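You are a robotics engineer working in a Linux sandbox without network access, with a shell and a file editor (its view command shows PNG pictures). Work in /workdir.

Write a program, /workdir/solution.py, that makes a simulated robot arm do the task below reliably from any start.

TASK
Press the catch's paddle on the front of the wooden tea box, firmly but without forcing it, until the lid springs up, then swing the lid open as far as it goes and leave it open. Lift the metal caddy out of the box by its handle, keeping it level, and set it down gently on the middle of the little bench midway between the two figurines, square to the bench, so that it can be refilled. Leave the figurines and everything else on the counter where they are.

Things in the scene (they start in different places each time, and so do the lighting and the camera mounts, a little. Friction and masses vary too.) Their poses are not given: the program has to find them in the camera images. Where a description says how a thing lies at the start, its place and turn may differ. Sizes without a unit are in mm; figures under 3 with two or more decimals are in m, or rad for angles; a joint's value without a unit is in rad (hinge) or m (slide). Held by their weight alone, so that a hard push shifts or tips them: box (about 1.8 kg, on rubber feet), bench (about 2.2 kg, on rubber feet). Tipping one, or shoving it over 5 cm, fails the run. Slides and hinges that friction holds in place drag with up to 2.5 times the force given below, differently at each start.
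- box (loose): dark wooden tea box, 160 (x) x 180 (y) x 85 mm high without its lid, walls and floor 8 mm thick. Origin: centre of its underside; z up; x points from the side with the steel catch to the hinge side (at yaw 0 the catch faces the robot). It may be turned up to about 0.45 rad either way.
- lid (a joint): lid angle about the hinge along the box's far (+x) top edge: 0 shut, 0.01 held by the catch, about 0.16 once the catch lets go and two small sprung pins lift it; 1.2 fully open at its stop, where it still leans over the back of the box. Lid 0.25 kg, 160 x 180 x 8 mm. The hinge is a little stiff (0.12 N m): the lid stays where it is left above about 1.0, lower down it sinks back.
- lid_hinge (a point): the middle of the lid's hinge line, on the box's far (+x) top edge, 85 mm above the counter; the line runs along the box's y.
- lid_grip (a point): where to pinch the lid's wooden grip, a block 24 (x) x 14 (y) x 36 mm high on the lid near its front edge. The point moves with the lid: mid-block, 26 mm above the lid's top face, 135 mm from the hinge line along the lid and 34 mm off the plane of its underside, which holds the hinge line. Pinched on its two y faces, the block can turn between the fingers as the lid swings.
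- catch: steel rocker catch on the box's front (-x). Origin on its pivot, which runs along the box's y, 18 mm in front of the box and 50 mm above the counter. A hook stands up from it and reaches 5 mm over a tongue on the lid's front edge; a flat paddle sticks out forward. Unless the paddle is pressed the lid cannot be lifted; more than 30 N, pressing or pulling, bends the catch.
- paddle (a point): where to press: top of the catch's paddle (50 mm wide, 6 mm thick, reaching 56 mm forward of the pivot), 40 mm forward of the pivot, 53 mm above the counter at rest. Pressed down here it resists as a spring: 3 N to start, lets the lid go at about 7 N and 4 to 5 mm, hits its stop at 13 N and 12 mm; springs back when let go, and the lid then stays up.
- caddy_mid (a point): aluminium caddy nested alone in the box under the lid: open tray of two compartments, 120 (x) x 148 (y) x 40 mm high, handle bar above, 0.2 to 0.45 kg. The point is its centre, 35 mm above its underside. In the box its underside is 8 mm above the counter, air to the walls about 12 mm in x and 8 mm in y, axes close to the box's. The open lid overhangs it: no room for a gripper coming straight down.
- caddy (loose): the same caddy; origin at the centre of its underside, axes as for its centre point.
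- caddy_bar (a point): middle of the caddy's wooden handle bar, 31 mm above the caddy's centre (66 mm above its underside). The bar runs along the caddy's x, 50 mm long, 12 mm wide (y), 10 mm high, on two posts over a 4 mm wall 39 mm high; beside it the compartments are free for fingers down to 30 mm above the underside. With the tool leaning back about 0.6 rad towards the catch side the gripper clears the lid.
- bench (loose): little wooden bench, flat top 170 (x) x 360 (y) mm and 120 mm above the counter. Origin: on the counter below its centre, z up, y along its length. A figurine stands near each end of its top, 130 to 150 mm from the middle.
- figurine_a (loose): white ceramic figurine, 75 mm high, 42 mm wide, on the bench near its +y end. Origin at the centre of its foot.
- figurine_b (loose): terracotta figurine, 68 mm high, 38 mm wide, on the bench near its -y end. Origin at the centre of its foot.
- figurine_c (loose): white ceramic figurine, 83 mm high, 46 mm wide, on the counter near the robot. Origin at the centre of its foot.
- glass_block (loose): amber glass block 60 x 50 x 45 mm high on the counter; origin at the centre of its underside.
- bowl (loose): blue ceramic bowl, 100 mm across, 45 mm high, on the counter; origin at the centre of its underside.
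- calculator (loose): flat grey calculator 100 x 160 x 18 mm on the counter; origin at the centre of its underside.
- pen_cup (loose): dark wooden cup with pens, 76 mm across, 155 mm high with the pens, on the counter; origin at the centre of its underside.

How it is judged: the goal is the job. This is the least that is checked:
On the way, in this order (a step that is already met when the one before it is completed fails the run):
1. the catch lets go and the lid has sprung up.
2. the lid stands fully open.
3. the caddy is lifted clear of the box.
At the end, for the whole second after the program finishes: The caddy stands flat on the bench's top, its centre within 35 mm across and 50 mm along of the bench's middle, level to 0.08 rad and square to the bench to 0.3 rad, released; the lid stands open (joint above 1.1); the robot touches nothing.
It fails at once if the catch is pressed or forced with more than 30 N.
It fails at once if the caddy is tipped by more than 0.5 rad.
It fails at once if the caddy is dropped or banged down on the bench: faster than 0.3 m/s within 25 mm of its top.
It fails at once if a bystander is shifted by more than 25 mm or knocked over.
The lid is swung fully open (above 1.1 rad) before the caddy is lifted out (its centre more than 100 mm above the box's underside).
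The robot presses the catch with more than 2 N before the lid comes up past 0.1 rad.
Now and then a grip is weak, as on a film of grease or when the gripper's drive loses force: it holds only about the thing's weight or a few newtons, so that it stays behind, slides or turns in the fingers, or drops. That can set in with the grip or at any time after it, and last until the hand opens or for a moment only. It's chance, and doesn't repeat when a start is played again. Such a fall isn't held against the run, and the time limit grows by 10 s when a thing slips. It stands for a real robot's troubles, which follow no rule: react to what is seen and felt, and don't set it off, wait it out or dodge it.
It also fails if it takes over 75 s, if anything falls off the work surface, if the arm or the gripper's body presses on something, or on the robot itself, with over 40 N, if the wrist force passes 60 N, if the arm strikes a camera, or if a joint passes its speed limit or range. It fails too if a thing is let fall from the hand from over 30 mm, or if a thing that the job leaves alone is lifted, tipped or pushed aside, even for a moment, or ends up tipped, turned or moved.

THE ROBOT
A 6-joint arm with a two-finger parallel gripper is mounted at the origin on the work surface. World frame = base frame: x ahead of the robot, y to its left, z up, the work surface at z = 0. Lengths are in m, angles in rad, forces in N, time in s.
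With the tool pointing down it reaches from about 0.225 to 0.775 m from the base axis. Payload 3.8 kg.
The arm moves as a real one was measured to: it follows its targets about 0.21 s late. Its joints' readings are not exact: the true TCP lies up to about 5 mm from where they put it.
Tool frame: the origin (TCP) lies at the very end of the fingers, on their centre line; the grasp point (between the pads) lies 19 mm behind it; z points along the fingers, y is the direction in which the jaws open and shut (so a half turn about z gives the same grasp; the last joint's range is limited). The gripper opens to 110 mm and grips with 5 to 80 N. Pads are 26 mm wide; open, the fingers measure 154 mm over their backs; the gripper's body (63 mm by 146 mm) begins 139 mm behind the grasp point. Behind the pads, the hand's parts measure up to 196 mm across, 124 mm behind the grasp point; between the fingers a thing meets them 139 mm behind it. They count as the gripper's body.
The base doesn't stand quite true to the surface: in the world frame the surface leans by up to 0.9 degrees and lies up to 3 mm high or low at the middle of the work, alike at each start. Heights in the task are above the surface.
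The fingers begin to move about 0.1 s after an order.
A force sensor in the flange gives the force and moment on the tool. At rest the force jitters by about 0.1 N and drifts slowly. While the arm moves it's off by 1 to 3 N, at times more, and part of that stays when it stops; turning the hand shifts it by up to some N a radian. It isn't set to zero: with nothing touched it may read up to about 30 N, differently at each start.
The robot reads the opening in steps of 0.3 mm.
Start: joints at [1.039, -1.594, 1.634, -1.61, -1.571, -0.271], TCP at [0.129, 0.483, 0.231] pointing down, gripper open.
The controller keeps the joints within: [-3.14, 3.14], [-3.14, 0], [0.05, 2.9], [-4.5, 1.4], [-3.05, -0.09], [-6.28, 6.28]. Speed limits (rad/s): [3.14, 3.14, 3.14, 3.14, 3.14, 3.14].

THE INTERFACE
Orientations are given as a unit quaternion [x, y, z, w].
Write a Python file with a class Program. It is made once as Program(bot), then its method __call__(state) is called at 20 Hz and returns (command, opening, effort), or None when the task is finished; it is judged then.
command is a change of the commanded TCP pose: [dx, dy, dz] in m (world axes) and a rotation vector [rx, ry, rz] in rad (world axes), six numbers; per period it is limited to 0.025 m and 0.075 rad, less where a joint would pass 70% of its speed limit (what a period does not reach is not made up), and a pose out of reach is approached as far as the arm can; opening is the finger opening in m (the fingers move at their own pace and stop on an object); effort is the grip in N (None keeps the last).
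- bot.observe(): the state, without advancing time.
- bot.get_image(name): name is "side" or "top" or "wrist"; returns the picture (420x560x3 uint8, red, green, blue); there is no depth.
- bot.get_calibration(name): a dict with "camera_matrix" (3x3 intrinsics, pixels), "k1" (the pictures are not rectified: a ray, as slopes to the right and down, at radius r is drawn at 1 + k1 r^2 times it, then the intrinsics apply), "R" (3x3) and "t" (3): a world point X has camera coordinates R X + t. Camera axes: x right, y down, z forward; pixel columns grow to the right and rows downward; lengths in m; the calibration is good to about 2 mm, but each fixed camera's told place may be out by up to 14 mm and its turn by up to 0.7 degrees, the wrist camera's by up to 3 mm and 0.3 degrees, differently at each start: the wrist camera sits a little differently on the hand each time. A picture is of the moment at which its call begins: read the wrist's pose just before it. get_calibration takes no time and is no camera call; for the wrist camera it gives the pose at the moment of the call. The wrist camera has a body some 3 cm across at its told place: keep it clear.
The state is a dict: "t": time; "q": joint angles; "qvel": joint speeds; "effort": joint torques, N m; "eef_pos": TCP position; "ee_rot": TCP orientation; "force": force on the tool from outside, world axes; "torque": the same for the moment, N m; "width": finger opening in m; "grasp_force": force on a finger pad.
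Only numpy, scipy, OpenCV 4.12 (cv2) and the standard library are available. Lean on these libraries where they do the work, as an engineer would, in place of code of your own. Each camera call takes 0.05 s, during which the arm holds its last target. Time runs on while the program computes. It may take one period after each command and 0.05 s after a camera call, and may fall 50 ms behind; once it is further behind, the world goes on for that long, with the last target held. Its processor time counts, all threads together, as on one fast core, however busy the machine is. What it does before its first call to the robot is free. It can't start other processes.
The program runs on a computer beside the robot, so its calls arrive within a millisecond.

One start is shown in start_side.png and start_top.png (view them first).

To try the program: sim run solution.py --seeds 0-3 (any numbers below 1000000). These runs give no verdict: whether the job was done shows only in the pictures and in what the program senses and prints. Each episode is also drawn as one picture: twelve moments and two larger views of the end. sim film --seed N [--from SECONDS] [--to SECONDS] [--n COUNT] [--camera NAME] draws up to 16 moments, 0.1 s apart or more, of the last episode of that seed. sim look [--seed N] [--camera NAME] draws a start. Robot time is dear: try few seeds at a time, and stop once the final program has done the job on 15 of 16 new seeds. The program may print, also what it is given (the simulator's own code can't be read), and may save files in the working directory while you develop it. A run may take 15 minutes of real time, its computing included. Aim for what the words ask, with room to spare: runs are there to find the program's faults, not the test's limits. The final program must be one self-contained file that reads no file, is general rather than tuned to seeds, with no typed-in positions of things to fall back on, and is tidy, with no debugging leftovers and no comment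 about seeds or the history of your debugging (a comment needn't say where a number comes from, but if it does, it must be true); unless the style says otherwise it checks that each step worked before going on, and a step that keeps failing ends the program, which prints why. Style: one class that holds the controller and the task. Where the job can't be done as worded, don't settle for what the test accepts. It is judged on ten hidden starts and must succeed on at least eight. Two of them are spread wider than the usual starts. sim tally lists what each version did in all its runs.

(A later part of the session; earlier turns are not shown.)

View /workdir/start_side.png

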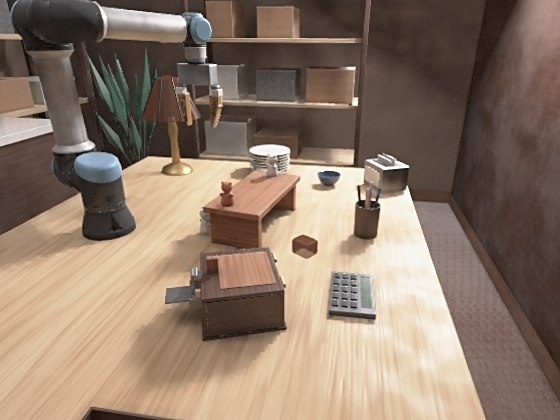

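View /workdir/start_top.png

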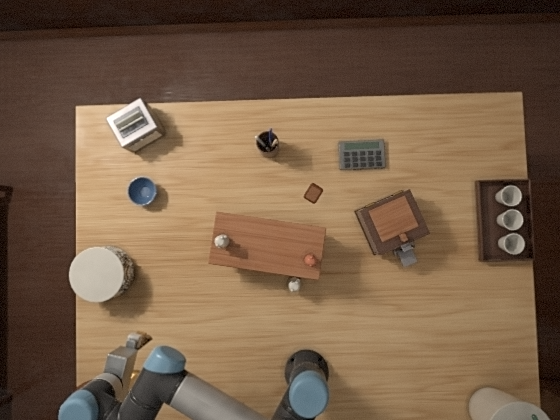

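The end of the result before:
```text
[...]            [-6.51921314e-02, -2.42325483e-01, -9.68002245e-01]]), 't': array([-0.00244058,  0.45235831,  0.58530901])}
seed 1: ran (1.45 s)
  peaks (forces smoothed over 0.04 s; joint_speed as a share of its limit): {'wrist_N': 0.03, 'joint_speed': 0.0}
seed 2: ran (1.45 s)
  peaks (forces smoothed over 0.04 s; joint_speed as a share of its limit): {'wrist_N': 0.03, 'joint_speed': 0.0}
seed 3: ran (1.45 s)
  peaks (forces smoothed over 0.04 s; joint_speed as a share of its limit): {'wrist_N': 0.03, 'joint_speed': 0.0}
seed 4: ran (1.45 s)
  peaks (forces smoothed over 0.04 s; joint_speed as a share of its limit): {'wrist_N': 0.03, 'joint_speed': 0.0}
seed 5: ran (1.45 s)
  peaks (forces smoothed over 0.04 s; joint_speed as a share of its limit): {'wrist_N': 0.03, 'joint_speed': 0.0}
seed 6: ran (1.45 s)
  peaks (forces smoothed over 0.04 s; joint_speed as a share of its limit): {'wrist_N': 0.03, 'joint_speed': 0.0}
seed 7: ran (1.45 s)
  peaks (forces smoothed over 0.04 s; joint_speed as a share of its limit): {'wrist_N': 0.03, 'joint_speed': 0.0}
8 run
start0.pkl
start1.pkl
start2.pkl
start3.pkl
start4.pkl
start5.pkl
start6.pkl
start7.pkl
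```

```bash
cd /workdir; cat > v.py <<'E'
import pickle,numpy as np,cv2
from scipy.spatial.transform import Rotation as Ro
np.set_printoptions(precision=4,suppress=True)
def proj(c,P):
    X=P@c['R'].T+c['t']; x=X[...,:2]/X[...,2:]; x=x*(1+c['k1']*(x**2).sum(-1,keepdims=True)); K=c['camera_matrix']
    return x*[K[0,0],K[1,1]]+K[:2,2]
out=[]
for k in range(8):
    d=pickle.load(open(f'data/start{k}.pkl','rb'))
    c=d['wrist'][0]; R=Ro.from_quat(d['st']['ee_rot']).as_matrix(); p=d['st']['eef_pos']
    print(R.T@(-c['R'].T@c['t']-p), (R.T@c['R'].T).ravel(), c['camera_matrix'][0,0],c['k1'],[ -d[n][0]['R'].T@d[n][0]['t'] for n in('top','side')])
    c,im=d['top']
    xs=np.arange(0.9,-0.1,-0.002); ys=np.arange(0.7,-0.7,-0.002)
    X,Y=np.meshgrid(xs,ys,indexing='ij'); uv=proj(c,np.stack([X,Y,0*X+0.1],-1)).astype('f4')
    out.append(cv2.remap(im,uv,None,cv2.INTER_CUBIC)[...,::-1])
cv2.imwrite('m.png',np.vstack([np.hstack(out[i:i+2]) for i in range(0,8,2)]))
E
python3 v.py
```

View /workdir/m.png

```text
[-0.0848 -0.0028 -0.222 ] [ 0.0002  0.968   0.2509 -1.      0.0001  0.0005  0.0005 -0.2509  0.968 ] 387.102003424841 -0.09336132769183005 [array([0.4831, 0.0085, 1.4296]), array([ 0.7234, -1.0263,  0.504 ])]
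[-0.0848 -0.0028 -0.222 ] [ 0.0002  0.968   0.2509 -1.      0.      0.0005  0.0005 -0.2509  0.968 ] 387.102003424841 -0.09336132769183005 [array([0.4742, 0.0348, 1.4589]), array([ 0.7217, -1.0045,  0.5429])]
[-0.0848 -0.0028 -0.222 ] [ 0.0002  0.968   0.2509 -1.      0.      0.0005  0.0004 -0.2509  0.968 ] 387.102003424841 -0.09336132769183005 [array([0.4863, 0.0185, 1.4579]), array([ 0.7028, -0.9949,  0.509 ])]
[-0.0848 -0.0028 -0.222 ] [ 0.0002  0.968   0.2509 -1.      0.      0.0005  0.0005 -0.2509  0.968 ] 387.102003424841 -0.09336132769183005 [array([0.4557, 0.0219, 1.4445]), array([ 0.7232, -1.0131,  0.5196])]
[-0.0848 -0.0028 -0.222 ] [ 0.0002  0.968   0.251  -1.      0.0001  0.0005  0.0005 -0.251   0.968 ] 387.102003424841 -0.09336132769183005 [array([0.4698, 0.0313, 1.4346]), array([ 0.7019, -1.0173,  0.5295])]
[-0.0848 -0.0028 -0.222 ] [ 0.0002  0.968   0.2509 -1.      0.0001  0.0005  0.0005 -0.2509  0.968 ] 387.102003424841 -0.09336132769183005 [array([0.4584, 0.0076, 1.4442]), array([ 0.7385, -1.0432,  0.5339])]
[-0.0848 -0.0028 -0.222 ] [ 0.0002  0.968   0.251  -1.      0.      0.0005  0.0005 -0.251   0.968 ] 387.102003424841 -0.09336132769183005 [array([0.4505, 0.0084, 1.4304]), array([ 0.703 , -1.0265,  0.5294])]
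[-0.0848 -0.0027 -0.222 ] [ 0.0001  0.968   0.251  -1.     -0.      0.0005  0.0005 -0.251   0.968 ] 387.102003424841 -0.09336132769183005 [array([0.4935, 0.0072, 1.4423]), array([ 0.7203, -1.0186,  0.5237])]
```

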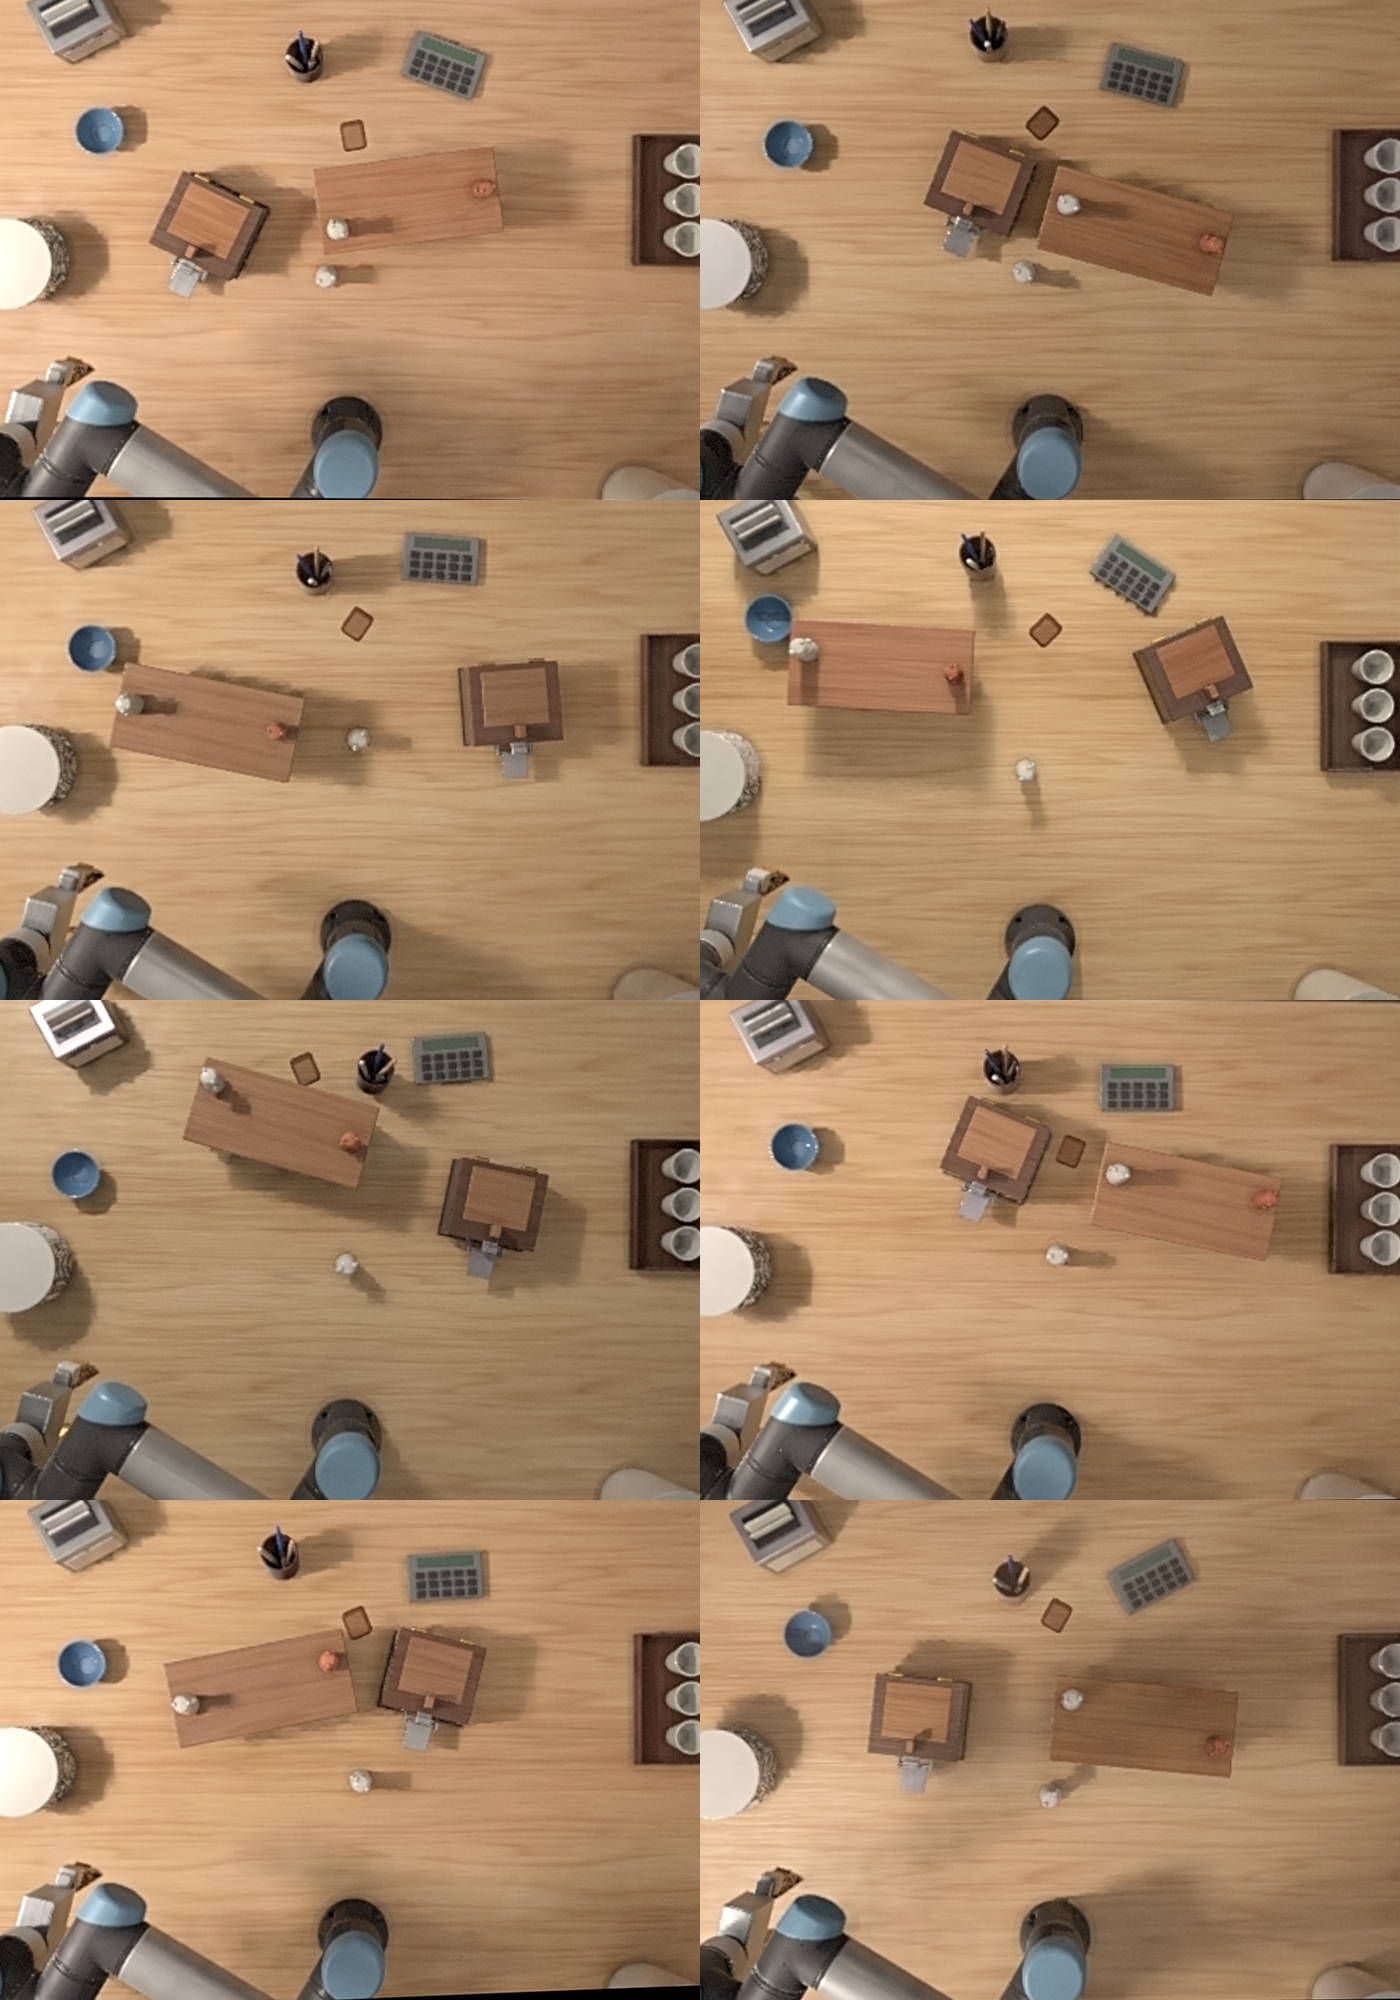

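```bash
cd /workdir; cat > kin.py <<'E'
import numpy as np
from scipy.spatial.transform import Rotation as Ro
def fk(q,d,a):
    al=[np.pi/2,0,0,np.pi/2,-np.pi/2,0]; T=np.diag([-1.,-1,1,1])
    for i in range(6):
        c,s,ca,sa=np.cos(q[i]),np.sin(q[i]),np.cos(al[i]),np.sin(al[i])
        T=T@np.array([[c,-s*ca,s*sa,a[i]*c],[s,c*ca,-c*sa,a[i]*s],[0,sa,ca,d[i]],[0,0,0,1]])
    return T
if __name__=='__main__':
  q=[ 1.038684, -1.594308,  1.633836, -1.610292, -1.5708  , -0.271344]
  print(fk(q,[.1625,0,0,.1333,.0997,.0996],[0,-.425,-.3922,0,0,0]).round(4))
  print(fk(q,[.089159,0,0,.10915,.09465,.0823],[0,-.425,-.39225,0,0,0]).round(4))
E
python3 kin.py
cat > coarse.py <<'E'
import pickle,numpy as np,cv2,time,glob
def proj(c,P):
    X=P@c['R'].T+c['t']; x=X[...,:2]/X[...,2:]; x=x*(1+c['k1']*(x**2).sum(-1,keepdims=True)); K=c['camera_matrix']
    return x*[K[0,0],K[1,1]]+K[:2,2]
def rect(x0,x1,y0,y1):
    p=[(x0,y0),(x1,y0),(x1,y1),(x0,y1)]
    return [(p[i],p[(i+1)%4]) for i in range(4)]
def search(c,im,z,segs,yaws,res=0.003):
    xs=np.arange(0.1,0.95,res); ys=np.arange(-0.75,0.75,res)
    X,Y=np.meshgrid(xs,ys,indexing='ij'); uv=proj(c,np.stack([X,Y,0*X+z],-1)).astype('f4')
    f=np.log(cv2.remap(im,uv,None,cv2.INTER_LINEAR).astype('f4')+10)
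    f=f@np.array([[1/3,4,1],[1/3,-4,1],[1/3,0,-2]],'f4')
    f=cv2.GaussianBlur(f,(0,0),0.9)
    gx=cv2.Sobel(f,-1,0,1)/8; gy=cv2.Sobel(f,-1,1,0)/8
    xx,xy,yy=(gx*gx).sum(2),(gx*gy).sum(2),(gy*gy).sum(2)
    n=xx+yy+0.04**2
    A=(xx-yy)/n;B=2*xy/n
    best=[]
    h=int(max(np.hypot(*p) for s in segs for p in s)/res)+2
    for yaw in yaws:
        R=np.array([[np.cos(yaw),-np.sin(yaw)],[np.sin(yaw),np.cos(yaw)]])
        ka=np.zeros((2*h+1,2*h+1),'f4');kb=ka.copy();N=0
        for a,b in segs:
            a=R@a;b=R@b;m=int(np.linalg.norm(b-a)/res);P=np.rint(np.linspace(a,b,m)/res).astype(int)+h
            t=2*np.arctan2(*(b-a)[::-1]);ka[P[:,0],P[:,1]]=-np.cos(t);kb[P[:,0],P[:,1]]=-np.sin(t);N+=m
        s=(cv2.filter2D(A,-1,ka,borderType=0)+cv2.filter2D(B,-1,kb,borderType=0))/N
        best.append(s)
    S=np.array(best);k,i,j=np.unravel_index(S.argmax(),S.shape);v=S.max();M=S.max(0);M[max(i-15,0):i+15,max(j-15,0):j+15]=0
    return np.array([xs[i],ys[j],yaws[k]]),v,M.max()
BOX=rect(-.08,.08,-.09,.09)+rect(-.06,.06,-.065,.065)
BENCH=rect(-.085,.085,-.18,.18)
if __name__=='__main__':
  out=[]
  for fn in sorted(glob.glob('data/start*.pkl')):
    d=pickle.load(open(fn,'rb'));c,im=d['top'];o=im[...,::-1].copy()
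    for z,segs in((.093,BOX),(.12,BENCH)):
        t=time.time();p,v,v2=search(c,im,z,segs,np.arange(-.8,.81,.03));print(fn,p.round(3),v,v2,time.time()-t)
        R=np.array([[np.cos(p[2]),-np.sin(p[2])],[np.sin(p[2]),np.cos(p[2])]])
        for s in segs:
            P=np.c_[np.array(s)@R.T+p[:2],[z,z]];u=proj(c,P).round().astype(int);cv2.line(o,u[0],u[1],(0,255,0))
    out.append(o[80:330])
  cv2.imwrite('m.png',np.vstack([np.hstack(out[i:i+2]) for i in range(0,8,2)]))
E
python3 coarse.py
```

View /workdir/m.png

```text
[[ 0.9662 -0.2578 -0.      0.1295]
 [-0.2578 -0.9662 -0.      0.4826]
 [-0.      0.     -1.      0.4723]
 [ 0.      0.      0.      1.    ]]
[[ 0.9662 -0.2578 -0.      0.1477]
 [-0.2578 -0.9662 -0.      0.4661]
 [-0.      0.     -1.      0.4162]
 [ 0.      0.      0.      1.    ]]
data/start0.pkl [ 0.448  0.291 -0.44 ] 0.6003013 0.4941336 0.6629714965820312
data/start0.pkl [ 0.499 -0.117  0.13 ] 0.6636125 0.49399558 0.5005266666412354
data/start1.pkl [ 0.541  0.141 -0.32 ] 0.6481925 0.46459478 0.6398675441741943
data/start1.pkl [ 0.439 -0.165 -0.26 ] 0.79799944 0.5629253 0.49451661109924316
data/start2.pkl [ 0.496 -0.333  0.07 ] 0.63146544 0.38456735 0.6666312217712402
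data/start2.pkl [ 0.457  0.285 -0.2  ] 0.7336769 0.49763116 0.496368408203125
data/start3.pkl [ 0.565 -0.297  0.4  ] 0.56706715 0.49047026 0.6391174793243408
data/start3.pkl [ 0.562  0.333 -0.05 ] 0.8029621 0.53365415 0.47883105278015137
data/start4.pkl [ 0.496 -0.297 -0.2  ] 0.6113019 0.5159829 0.6147928237915039
data/start4.pkl [ 0.652  0.138 -0.29 ] 0.73385936 0.49667615 0.4802517890930176
data/start5.pkl [ 0.61   0.111 -0.38 ] 0.5754099 0.50496066 0.6123528480529785
data/start5.pkl [ 0.496 -0.267 -0.2  ] 0.6485789 0.48729354 0.48776817321777344
data/start6.pkl [ 0.553 -0.168 -0.26 ] 0.5997968 0.47099814 0.6392021179199219
data/start6.pkl [0.523 0.174 0.19 ] 0.72566915 0.50117344 0.4917771816253662
data/start7.pkl [ 0.469  0.27  -0.08 ] 0.57115114 0.39357314 0.6317000389099121
data/start7.pkl [ 0.451 -0.183 -0.11 ] 0.761059 0.5004683 0.4927253723144531
```

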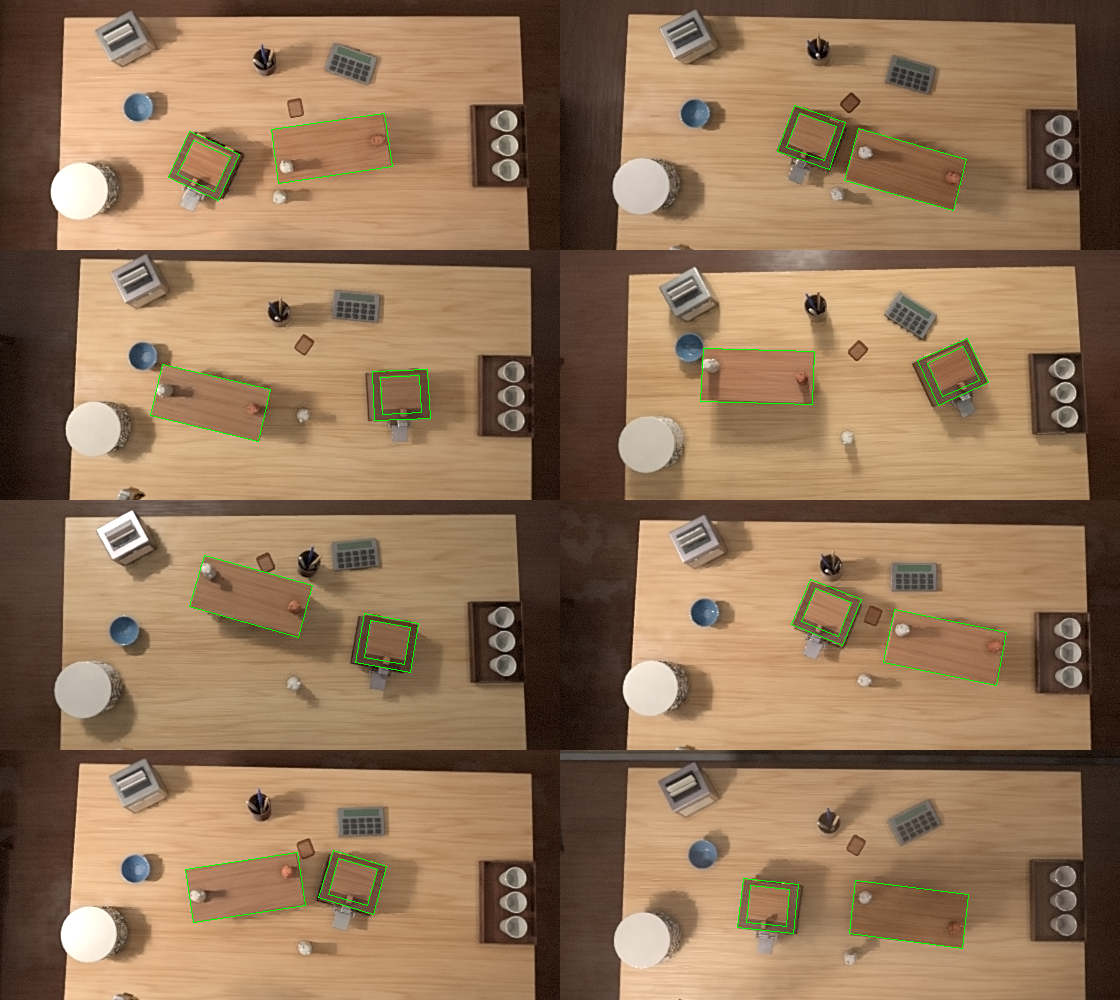

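```bash
cd /workdir; (sed '/^if __name__/,$d' coarse.py; cat <<'E'
from scipy.spatial.transform import Rotation as Ro
def tool(yaw,lean=0): return Ro.from_euler('z',yaw)*Ro.from_euler('y',np.pi-lean)
class Program:
    def __init__(s,bot):
        s.bot=bot; s.g=None; s.open=0.11; s.shots=[]; s.log=[]
    def __call__(s,st):
        s.st=st
        if s.g is None:
            s.p=st['eef_pos'].copy(); s.r=Ro.from_quat(st['ee_rot']); s.g=s.run()
        s.log.append((st,s.p.copy(),s.r.as_quat()))
        c=next(s.g,None)
        return None if c is None else (c,s.open,20)
    def move(s,p,r,v=0.3,w=1.0):
        p0,r0=s.p.copy(),s.r; rv=(r*r0.inv()).as_rotvec()
        T=max(1.5*np.linalg.norm(p-p0)/v,1.5*np.linalg.norm(rv)/w,0.4); n=int(T*20)+1
        for i in range(1,n+1):
            u=i/n;u=u*u*(3-2*u);pn=p0+u*(p-p0);rn=Ro.from_rotvec(u*rv)*r0
            c=np.r_[pn-s.p,(rn*s.r.inv()).as_rotvec()];s.p,s.r=pn,rn
            yield c
        for i in range(12): yield np.zeros(6)
        print(s.st['t'],s.st['eef_pos']-p,s.st['force'])
    def shot(s,n='wrist'):
        s.shots.append((n,s.bot.get_calibration(n),s.bot.get_image(n),s.st))
    def run(s):
        s.shot('top');_,c,im,_=s.shots[0]
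        box=search(c,im,.093,BOX,np.arange(-.8,.81,.03))[0];bench=search(c,im,.12,BENCH,np.arange(-.8,.81,.03))[0]
        def at(o,x,y,z): return np.r_[o[:2],0]+Ro.from_euler('z',o[2]).apply([x,y,z])
        yield from s.move(s.p+[0.04,-0.01,0.06],s.r)
        yield from s.move(at(bench,-.02,0,.30),tool(bench[2]));s.shot()
        yield from s.move(at(box,-.04,0,.30),tool(box[2]));s.shot()
        yield from s.move(at(box,-.07,0,.19),tool(box[2]));s.shot()
        yield from s.move(at(box,-.1,0,.17),tool(box[2],.6));s.shot()
        s.open=0
        yield from s.move(at(box,-.138,0,.14),tool(box[2]));s.shot()
        pickle.dump((box,bench,s.shots,s.log),open('/workdir/data/p1_%d.pkl'%(box[1]*1000),'wb'))
E
) > probe1.py; sim run probe1.py --seeds 0-1; python3 -c "
import pickle,glob,cv2,numpy as np
for k,f in enumerate(sorted(glob.glob('data/p1_*'))):
    s=pickle.load(open(f,'rb'))[2]; I=[x[2][...,::-1] for x in s]
    cv2.imwrite(f'm{k}.png',np.vstack([np.hstack(I[:3]),np.hstack(I[3:])]));print(f)
"
```

View /workdir/m0.png

View /workdir/m1.png

```text
seed 0: ran (14.92 s, 1.23 s of it while the program computed)
  peaks (forces smoothed over 0.04 s; joint_speed as a share of its limit): {'wrist_N': 1.41, 'joint_speed': 0.33}
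  printed:
    2.325 [-6.03735719e-05  4.82328131e-05 -8.26672839e-05] [  7.94753414  16.53237498 -28.23078944]
    6.275 [-1.91998536e-05  3.24572143e-05  1.18464753e-05] [ 14.72921782  10.59815258 -27.44542057]
    9.125 [ 4.45575006e-06 -2.76869819e-05  1.34493499e-05] [ 14.33602129   5.17775593 -27.01507084]
    10.375 [2.35579157e-05 9.42994787e-06 1.21730884e-04] [ 14.84333154   5.43018351 -26.69608789]
    11.975 [3.44437388e-06 1.05816195e-05 7.74053313e-06] [ 14.26695975   5.36671251 -22.68467347]
    13.575 [2.5869183e-05 1.5583886e-05 1.8276924e-05] [ 14.42536393   5.05761274 -27.32306279]
seed 1: ran (14.69 s, 1.24 s of it while the program computed)
  peaks (forces smoothed over 0.04 s; joint_speed as a share of its limit): {'wrist_N': 1.42, 'joint_speed': 0.29}
  printed:
    2.3417 [-4.77686515e-05  1.19358308e-05 -1.08764703e-04] [  1.90099725 -15.13242362  -7.65910841]
    4.9917 [-4.27471096e-05 -4.42708966e-06 -5.29489977e-06] [ -4.89927967 -15.16694094  -6.82798271]
    8.8917 [1.63951514e-06 3.59033837e-05 1.88134859e-05] [ -2.11275457 -16.0321039   -6.86836931]
    10.1417 [4.23885537e-05 2.37842898e-05 1.27667215e-04] [ -2.10413526 -16.56429443  -6.68811026]
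    11.7417 [1.23549767e-05 1.17889843e-05 4.60900480e-06] [ -2.92278982 -16.84279114  -9.41374049]
    13.3417 [ 1.39606958e-05 -1.13793851e-06  1.30023201e-06] [ -1.78401201 -15.73948186  -6.46628923]
seed 0 drawn, picture: /workdir/pics/film_10_0.png
seed 1 drawn, picture: /workdir/pics/film_10_1.png
2 run
data/p1_-296.pkl
data/p1_291.pkl
```

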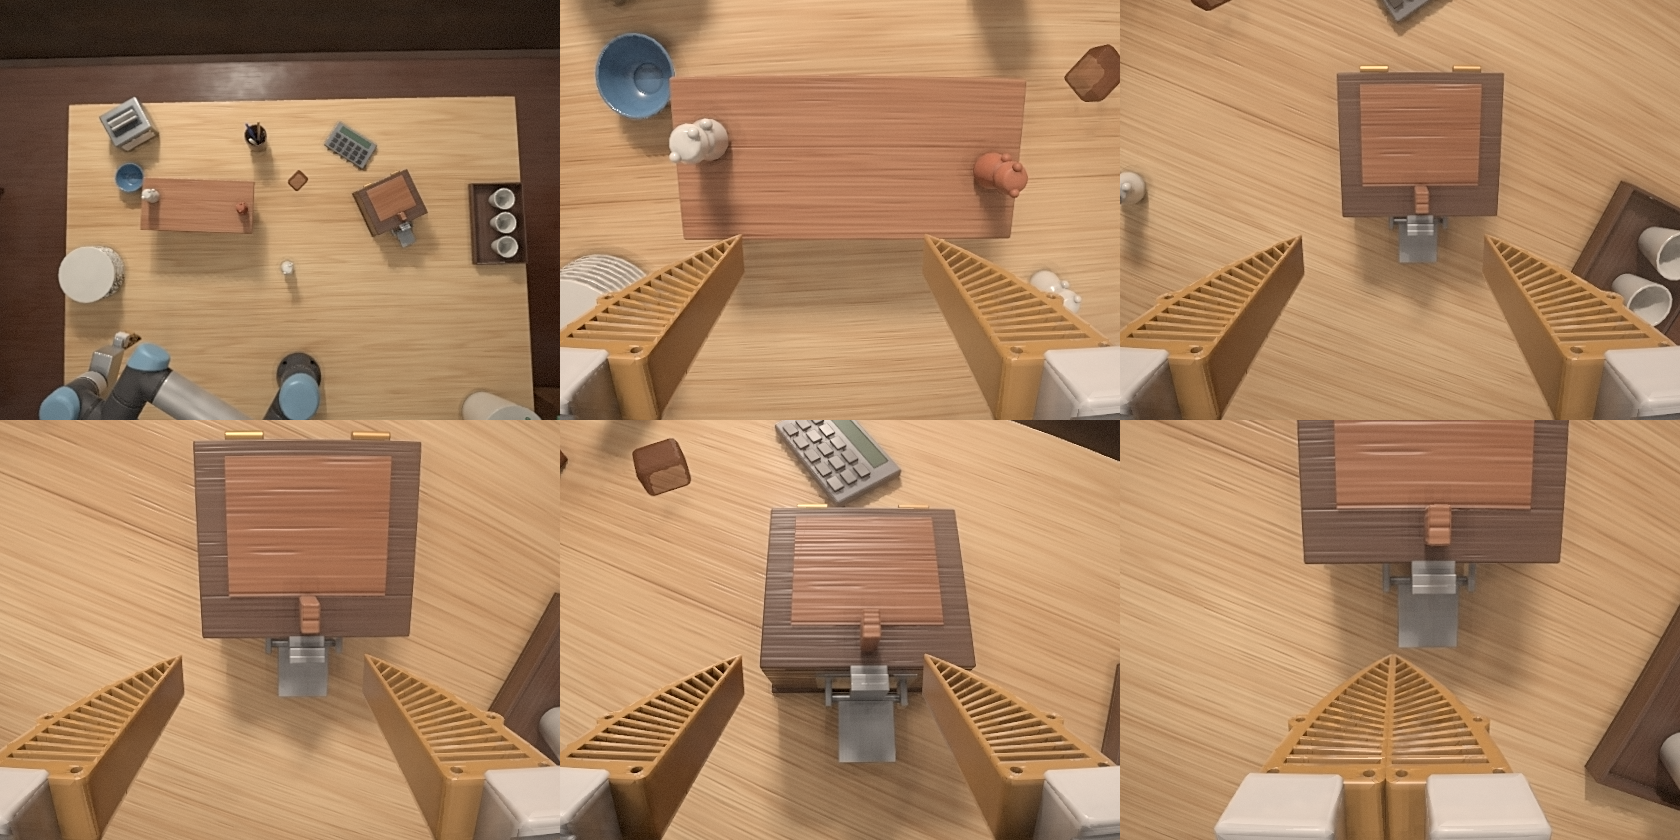

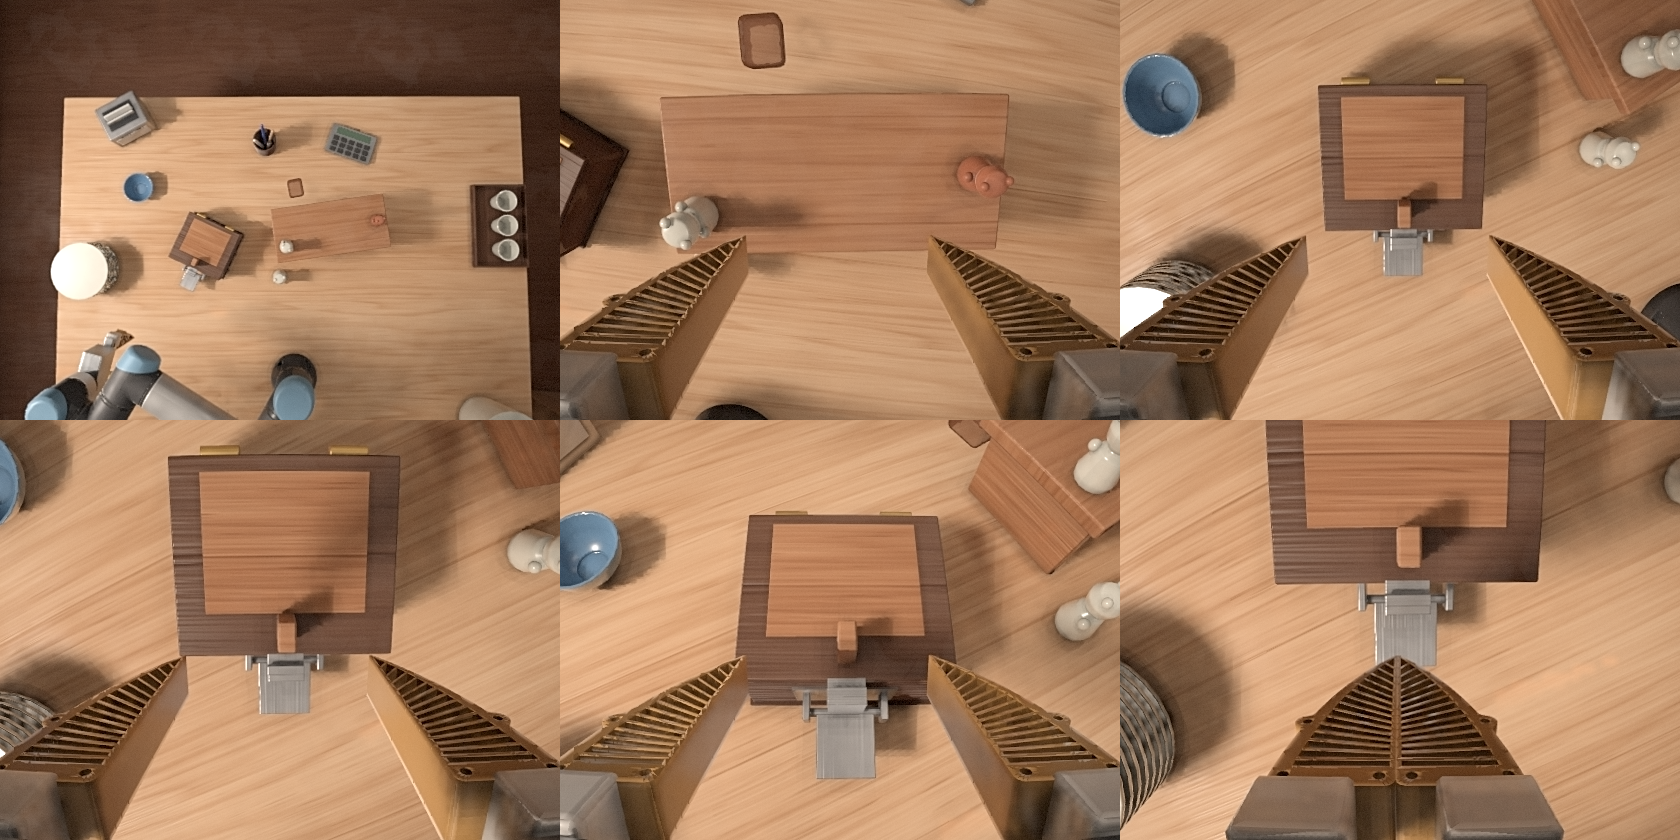

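```bash
cd /workdir; cat > vis.py <<'E'
from types import SimpleNamespace

import cv2
import numpy as np
from scipy.ndimage import map_coordinates
from scipy.optimize import least_squares
from scipy.spatial.transform import Rotation


# ---------------------------------------------------------------- geometry
# A pose is (x, y, z, yaw); a model is an array of straight edges, (n, 2, 3).

def place(pose, points):
    """Points of a thing's own frame in the world."""
    c, s = np.cos(pose[3]), np.sin(pose[3])
    return np.asarray(points) @ np.array([[c, s, 0], [-s, c, 0], [0, 0, 1]]) + pose[:3]


def rectangle(x0, x1, y0, y1, z):
    """Edges of a level rectangle, in the order -y, +x, +y, -x."""
    corners = np.array([[x0, y0, z], [x1, y0, z], [x1, y1, z], [x0, y1, z]])
    return np.stack([corners, np.roll(corners, -1, axis=0)], axis=1)


def project(view, points):
    """Pixels at which world points are drawn."""
    cam = points @ view.R.T + view.t
    ray = cam[..., :2] / np.maximum(cam[..., 2:], 1e-3)
    r2 = np.minimum((ray ** 2).sum(-1, keepdims=True), 2.0)
    return ray * (1 + view.k1 * r2) * np.diag(view.camera_matrix)[:2] + view.camera_matrix[:2, 2]


# ------------------------------------------------------------------ vision

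def make_view(calibration, image):
    """A picture as brightness and two hues, all on a log scale so that the lighting matters little."""
    mix = np.array([[1 / 3, 1 / 3, 1 / 3], [4, -4, 0], [1, 1, -2]], np.float32)
    colour = cv2.transform(np.log(image.astype(np.float32) + 10), mix)
    return SimpleNamespace(**calibration, colour=colour, free=np.ones(image.shape[:2], np.uint8))


def sample(image, pixels, mode=cv2.INTER_LINEAR):
    return cv2.remap(image, pixels.astype(np.float32), None, mode)


def edge_field(colour):
    """Edge direction per pixel as cos and sin of twice its normal's angle (from the row axis), fading where faint."""
    smooth = cv2.GaussianBlur(colour, (0, 0), 0.9)
    gr, gc = cv2.Sobel(smooth, -1, 0, 1, scale=1 / 8), cv2.Sobel(smooth, -1, 1, 0, scale=1 / 8)
    total = np.ones((1, 3), np.float32)
    rr, rc, cc = (cv2.transform(g, total) for g in (gr * gr, gr * gc, gc * gc))
    norm = rr + cc + 0.04 ** 2
    return (rr - cc) / norm, 2 * rc / norm


def search(view, model, centre, reach, yaws, step):
    """Best pose of a model of level edges on a grid about centre (x, y, z), and its score (at most 1)."""
    half = int(np.linalg.norm(model[..., :2], axis=-1).max() / step) + 2
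    xs, ys = (c + step * np.arange(-n, n + 1) for c, n in zip(centre, (np.divide(reach, step) + half).astype(int)))
    grid = np.stack(np.meshgrid(xs, ys, [0.0], indexing="ij"), axis=-1)[:, :, 0]
    scores = np.zeros((len(yaws), len(xs) - 2 * half, len(ys) - 2 * half), np.float32)
    for z in np.unique(model[:, 0, 2]):
        pixels = project(view, grid + [0, 0, centre[2] + z])
        free = cv2.erode(sample(view.free, pixels, cv2.INTER_NEAREST), np.ones((5, 5)))
        field = np.dstack([f * free for f in edge_field(sample(view.colour, pixels))])
        for score, yaw in zip(scores, yaws):
            template = np.zeros((2 * half + 1, 2 * half + 1, 2), np.float32)
            for a, b in place([0, 0, 0, yaw], model[model[:, 0, 2] == z])[..., :2] / step:
                cells = np.rint(np.linspace(a, b, round(np.linalg.norm(b - a)))).astype(int) + half
                twice = 2 * np.arctan2(*(b - a)[::-1])
                template[cells[:, 0], cells[:, 1]] = -np.cos(twice), -np.sin(twice)
            score += cv2.matchTemplate(field, template, cv2.TM_CCORR)
    k, i, j = np.unravel_index(scores.argmax(), scores.shape)
    length = np.linalg.norm(model[:, 1] - model[:, 0], axis=-1).sum() / step
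    return np.array([xs[i + half], ys[j + half], centre[2], yaws[k]]), scores.max() / length


def edge_points(edges, counts):
    """Points spread along each edge, and the edge's direction at each."""
    index = np.repeat(np.arange(len(edges)), counts)
    share = (np.arange(len(index)) - (np.cumsum(counts) - counts)[index] + 0.5) / counts[index]
    along = (edges[:, 1] - edges[:, 0])[index]
    return edges[index, 0] + share[:, None] * along, along / np.linalg.norm(along, axis=1, keepdims=True)


def point_counts(edges):
    return np.ceil(np.linalg.norm(edges[:, 1] - edges[:, 0], axis=1) / 0.006).astype(int)


def find_edges(view, points, along, span):
    """For each model point: the strongest picture edge within span pixels across, its normal and its weight."""
    pixels = project(view, points)
    tangent = project(view, points + 0.001 * along) - pixels
    tangent /= np.linalg.norm(tangent, axis=1, keepdims=True) + 1e-9
    normal = tangent[:, ::-1] * [1, -1]
    offsets = np.arange(-span - 1, span + 1.01, 0.5)
    line = pixels[:, None] + offsets[:, None] * normal[:, None]
    profile = np.mean([sample(view.colour, line + k * tangent[:, None]) for k in range(-3, 4)], axis=0)
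    strength = np.linalg.norm(profile[:, 4:] - profile[:, :-4], axis=-1)
    best = (strength * (1 - 0.4 * (offsets[2:-2] / span) ** 2)).argmax(axis=1)
    rows = np.arange(len(points))
    peak = strength[rows, best]
    near = np.abs(np.arange(strength.shape[1]) - best[:, None]) <= 2
    shift = (near * strength ** 4) @ offsets[2:-2] / ((near * strength ** 4).sum(axis=1) + 1e-12)
    visible = sample(view.free, line, cv2.INTER_NEAREST).all(axis=1)
    return pixels + shift[:, None] * normal, normal, visible * np.minimum(peak / 0.25, 1), visible


def fit(views, shape, guess, sigma, spans=(6, 4, 2.5)):
    """Fit shape(parameters) -> world edges to the pictures, held near the guess by sigma.

    Returns the parameters and the share of the visible outline that lies on a picture edge.
    """
    guess, counts = np.asarray(guess, float), point_counts(shape(guess))
    values = guess

    def misses(values, found):
        points = edge_points(shape(values), counts)[0]
        return np.concatenate([((project(view, points) - at) * normal).sum(axis=1)
                               for view, (at, normal, _, _) in zip(views, found)])

    for span in spans:
        found = [find_edges(view, *edge_points(shape(values), counts), span) for view in views]
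        weight, visible = (np.concatenate([f[k] for f in found]) for k in (2, 3))
        values = least_squares(lambda v: np.r_[weight * misses(v, found), (v - guess) / sigma], values,
                               loss="cauchy", f_scale=span / 4, x_scale=sigma, max_nfev=12).x
    agree = (np.abs(misses(values, found)) < 1.2) & (weight > 0.5)
    return values, agree.sum() / max(visible.sum(), len(visible) / 3)
E
cat > t1.py <<'E'
from vis import *
import pickle,glob,time
np.set_printoptions(precision=4,suppress=True,linewidth=150)
def model(v):
    return np.vstack([rectangle(-.08,.08,-.09,.09,.093+0.000),rectangle(v[0],v[1],-v[2],v[2],v[3]),rectangle(-.154,-.12,-.025,.025,.053)[[0,2,3]]])
for f in sorted(glob.glob('data/p1_*')):
    box,bench,s,log=pickle.load(open(f,'rb'))
    V=[make_view(x[1],x[2]) for x in s]
    t=time.time()
    b,sc=search(V[1],rectangle(-.085,.085,-.18,.18,.12),[*bench[:2],0],(.05,.05),bench[2]+np.arange(-.06,.07,.02),.002)
    print('bench',bench,b,sc,fit([V[1]],lambda p:place(p,rectangle(-.085,.085,-.18,.18,.12)),b,[.01,.01,.01,.05]),time.time()-t)
    d=[-.05,.066,.066,.094]
    b,sc=search(V[2],model(d),[*box[:2],0],(.05,.05),box[2]+np.arange(-.06,.07,.02),.002);print(box,b,sc)
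    for vs in ([2],[3],[4],[5],[2,3,4,5]):
        r=fit([V[i] for i in vs],lambda p:place(p,model(p[4:])),np.r_[b,d],[.01,.01,.01,.05,.005,.005,.005,.001],(8,6,4,2.5));print(vs,r)
    p=r[0];out=[]
    for i in (3,4):
        im=cv2.resize(s[i][2][...,::-1],None,fx=2,fy=2,interpolation=cv2.INTER_CUBIC)
        E=place(p,np.vstack([model(p[4:]),rectangle(-.067,-.043,-.007,.007,.129),rectangle(-.067,-.043,-.007,.007,.093)]))
        for u in project(V[i],edge_points(E,point_counts(E)*2)[0]): cv2.circle(im,np.rint(u*2+.5).astype(int),1,(0,255,0))
        out.append(im[:,250:950])
    cv2.imwrite('m.png',np.hstack(out))
T=np.array([l[0]['t'] for l in log]);P=np.array([l[0]['eef_pos'] for l in log]);C=np.array([l[1] for l in log]);F=np.array([l[0]['force'] for l in log])
for i in range(len(T)-50,len(T)):print(T[i],C[i],P[i]-C[i],F[i])
E
python3 t1.py
```

View /workdir/m.png

```text
bench [ 0.562  0.333 -0.05 ] [ 0.574  0.323  0.    -0.05 ] 0.7479789302034198 (array([ 0.575 ,  0.3234,  0.0042, -0.0487]), np.float64(0.8258426966292135)) 0.04461979866027832
[ 0.565 -0.297  0.4  ] [ 0.581 -0.315  0.     0.4  ] 0.7151022296416152
[2] (array([ 0.5788, -0.3165, -0.0035,  0.405 , -0.0412,  0.0699,  0.0655,  0.0942]), np.float64(0.9140271493212669))
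[3] (array([ 0.5785, -0.3168, -0.0033,  0.4054, -0.0412,  0.0703,  0.0664,  0.0938]), np.float64(0.9095022624434389))
[4] (array([ 0.579 , -0.3172, -0.0027,  0.404 , -0.0464,  0.0715,  0.0653,  0.102 ]), np.float64(0.8009049773755657))
[5] (array([ 0.5787, -0.3172, -0.0028,  0.406 , -0.0407,  0.066 ,  0.0664,  0.0939]), np.float64(0.873015873015873))
[2, 3, 4, 5] (array([ 0.5788, -0.317 , -0.003 ,  0.4053, -0.041 ,  0.0699,  0.0661,  0.0954]), np.float64(0.8871989860583016))
bench [ 0.499 -0.117  0.13 ] [ 0.497 -0.113  0.     0.13 ] 0.6547933326577241 (array([ 0.4959, -0.1126, -0.0007,  0.1398]), np.float64(0.8491620111731844)) 0.03635859489440918
[ 0.448  0.291 -0.44 ] [ 0.438  0.291  0.    -0.42 ] 0.7068331451651855
[2] (array([ 0.4382,  0.2911,  0.0031, -0.4358, -0.0434,  0.0686,  0.0659,  0.094 ]), np.float64(0.9409090909090909))
[3] (array([ 0.4389,  0.2896,  0.0059, -0.4353, -0.044 ,  0.0673,  0.0656,  0.094 ]), np.float64(0.9681818181818181))
[4] (array([ 0.4377,  0.2901,  0.0036, -0.4343, -0.042 ,  0.0685,  0.0658,  0.0941]), np.float64(0.8545454545454545))
[5] (array([ 0.4385,  0.2892,  0.0064, -0.4342, -0.0431,  0.066 ,  0.0656,  0.094 ]), np.float64(0.8872180451127819))
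[2, 3, 4, 5] (array([ 0.4387,  0.2898,  0.0052, -0.4342, -0.0435,  0.0675,  0.0657,  0.0936]), np.float64(0.8297604035308953))
11.075 [0.3639 0.3306 0.1747] [ 0.0081 -0.0041  0.0043] [ 14.386    5.5414 -25.6008]
11.125 [0.3622 0.3314 0.1734] [ 0.0079 -0.004   0.004 ] [ 14.0334   5.0891 -24.19  ]
11.175 [0.3606 0.3321 0.1723] [ 0.0074 -0.0038  0.0036] [ 13.1994   5.7791 -24.4835]
11.225 [0.3593 0.3327 0.1713] [ 0.0068 -0.0035  0.0031] [ 14.2341   5.9469 -23.7125]
11.275 [0.3584 0.3332 0.1706] [ 0.006  -0.0031  0.0026] [ 12.9978   5.8058 -23.4124]
11.325 [0.3577 0.3335 0.1702] [ 0.0049 -0.0026  0.0019] [ 12.7215   5.4889 -23.7152]
11.375 [0.3575 0.3336 0.17  ] [ 0.0037 -0.0019  0.0012] [ 13.4505   5.2718 -23.4097]
11.425 [0.3575 0.3336 0.17  ] [ 0.0024 -0.0013  0.0006] [ 13.636    5.2118 -24.3079]
11.475 [0.3575 0.3336 0.17  ] [ 0.0015 -0.0009  0.0003] [ 13.4895   5.9915 -24.3095]
11.525 [0.3575 0.3336 0.17  ] [ 0.0009 -0.0005  0.    ] [ 13.3195   5.8487 -23.2078]
11.575 [0.3575 0.3336 0.17  ] [ 0.0005 -0.0003  0.    ] [ 13.6899   5.9632 -22.6491]
11.625 [0.3575 0.3336 0.17  ] [ 0.0003 -0.0002 -0.    ] [ 13.4224   5.8283 -22.1926]
11.675 [0.3575 0.3336 0.17  ] [ 0.0002 -0.0001 -0.0001] [ 13.6024   5.2916 -22.4474]
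11.725 [0.3575 0.3336 0.17  ] [ 0.0001 -0.     -0.    ] [ 13.9106   5.7072 -22.263 ]
11.775 [0.3575 0.3336 0.17  ] [ 0. -0. -0.] [ 14.1839   5.7713 -22.2883]
11.825 [0.3575 0.3336 0.17  ] [ 0.  0. -0.] [ 14.2275   5.7887 -22.145 ]
11.875 [0.3575 0.3336 0.17  ] [ 0.  0. -0.] [ 13.9455   5.5643 -22.5878]
11.925 [0.3575 0.3336 0.17  ] [ 0.  0. -0.] [ 13.8167   5.6405 -22.3801]
11.975 [0.3575 0.3336 0.17  ] [0. 0. 0.] [ 14.267    5.3667 -22.6847]
12.075 [0.3572 0.3337 0.1698] [ 0.0003 -0.0001  0.0003] [ 14.1289   5.9917 -22.5241]
12.125 [0.3565 0.3341 0.1691] [ 0.0011 -0.0005  0.0009] [ 14.3287   5.5439 -22.475 ]
12.175 [0.3552 0.3347 0.168 ] [ 0.0021 -0.001   0.0018] [ 14.0319   5.547  -22.8866]
12.225 [0.3536 0.3354 0.1666] [ 0.0033 -0.0016  0.0029] [ 13.5226   6.1954 -22.4974]
12.275 [0.3516 0.3364 0.1649] [ 0.0046 -0.0022  0.0039] [ 13.3621   6.2878 -22.8788]
12.325 [0.3494 0.3374 0.1629] [ 0.0059 -0.0028  0.0049] [ 13.4457   6.4901 -22.6787]
12.375 [0.347  0.3386 0.1608] [ 0.0071 -0.0034  0.0058] [ 13.4497   6.0962 -23.2679]
12.425 [0.3444 0.3398 0.1585] [ 0.0081 -0.004   0.0065] [ 13.7054   6.3851 -23.4143]
12.475 [0.3417 0.341  0.1562] [ 0.009  -0.0045  0.007 ] [ 13.5      6.2042 -22.3918]
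12.525 [0.339  0.3423 0.1538] [ 0.0097 -0.0049  0.0073] [ 13.7665   6.5733 -23.551 ]
12.575 [0.3363 0.3436 0.1515] [ 0.0101 -0.0052  0.0074] [ 14.3522   6.4696 -23.5194]
12.625 [0.3337 0.3448 0.1492] [ 0.0102 -0.0053  0.0074] [ 14.0829   5.72   -23.9413]
12.675 [0.3313 0.346  0.1471] [ 0.0102 -0.0054  0.0072] [ 14.0952   5.2222 -24.5519]
12.725 [0.329  0.347  0.1451] [ 0.0098 -0.0053  0.0069] [ 14.5029   5.4108 -24.2573]
12.775 [0.3271 0.3479 0.1434] [ 0.0092 -0.0051  0.0063] [ 14.737    5.6992 -25.6384]
12.825 [0.3254 0.3487 0.142 ] [ 0.0084 -0.0047  0.0056] [ 14.896    5.2014 -25.5272]
12.875 [0.3242 0.3493 0.1409] [ 0.0074 -0.0042  0.0049] [ 14.4615   5.4407 -25.6688]
12.925 [0.3234 0.3496 0.1402] [ 0.0061 -0.0036  0.004 ] [ 15.1821   4.6791 -26.4115]
12.975 [0.3231 0.3498 0.14  ] [ 0.0046 -0.0028  0.0029] [ 15.6939   4.816  -26.1637]
13.025 [0.3231 0.3498 0.14  ] [ 0.0032 -0.002   0.0018] [ 15.2974   4.316  -26.787 ]
13.075 [0.3231 0.3498 0.14  ] [ 0.0022 -0.0014  0.0012] [ 15.7374   5.3751 -26.9971]
13.125 [0.3231 0.3498 0.14  ] [ 0.0015 -0.001   0.0007] [ 14.8566   5.1335 -26.5627]
13.175 [0.3231 0.3498 0.14  ] [ 0.001  -0.0007  0.0004] [ 14.8094   5.3356 -26.9299]
13.225 [0.3231 0.3498 0.14  ] [ 0.0007 -0.0004  0.0002] [ 14.6002   4.824  -26.9867]
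13.275 [0.3231 0.3498 0.14  ] [ 0.0004 -0.0003  0.0002] [ 14.6422   5.0819 -27.6229]
13.325 [0.3231 0.3498 0.14  ] [ 0.0003 -0.0002  0.0001] [ 14.4837   4.7686 -27.2798]
13.375 [0.3231 0.3498 0.14  ] [ 0.0002 -0.0001  0.0001] [ 14.7025   5.1708 -27.202 ]
13.425 [0.3231 0.3498 0.14  ] [ 0.0001 -0.0001  0.    ] [ 14.4213   5.2296 -26.9895]
13.475 [0.3231 0.3498 0.14  ] [ 0.0001 -0.      0.    ] [ 14.1509   5.0362 -27.1507]
13.525 [0.3231 0.3498 0.14  ] [ 0.0001 -0.      0.    ] [ 14.4397   5.0532 -26.8964]
13.575 [0.3231 0.3498 0.14  ] [0. 0. 0.] [ 14.4254   5.0576 -27.3231]
```

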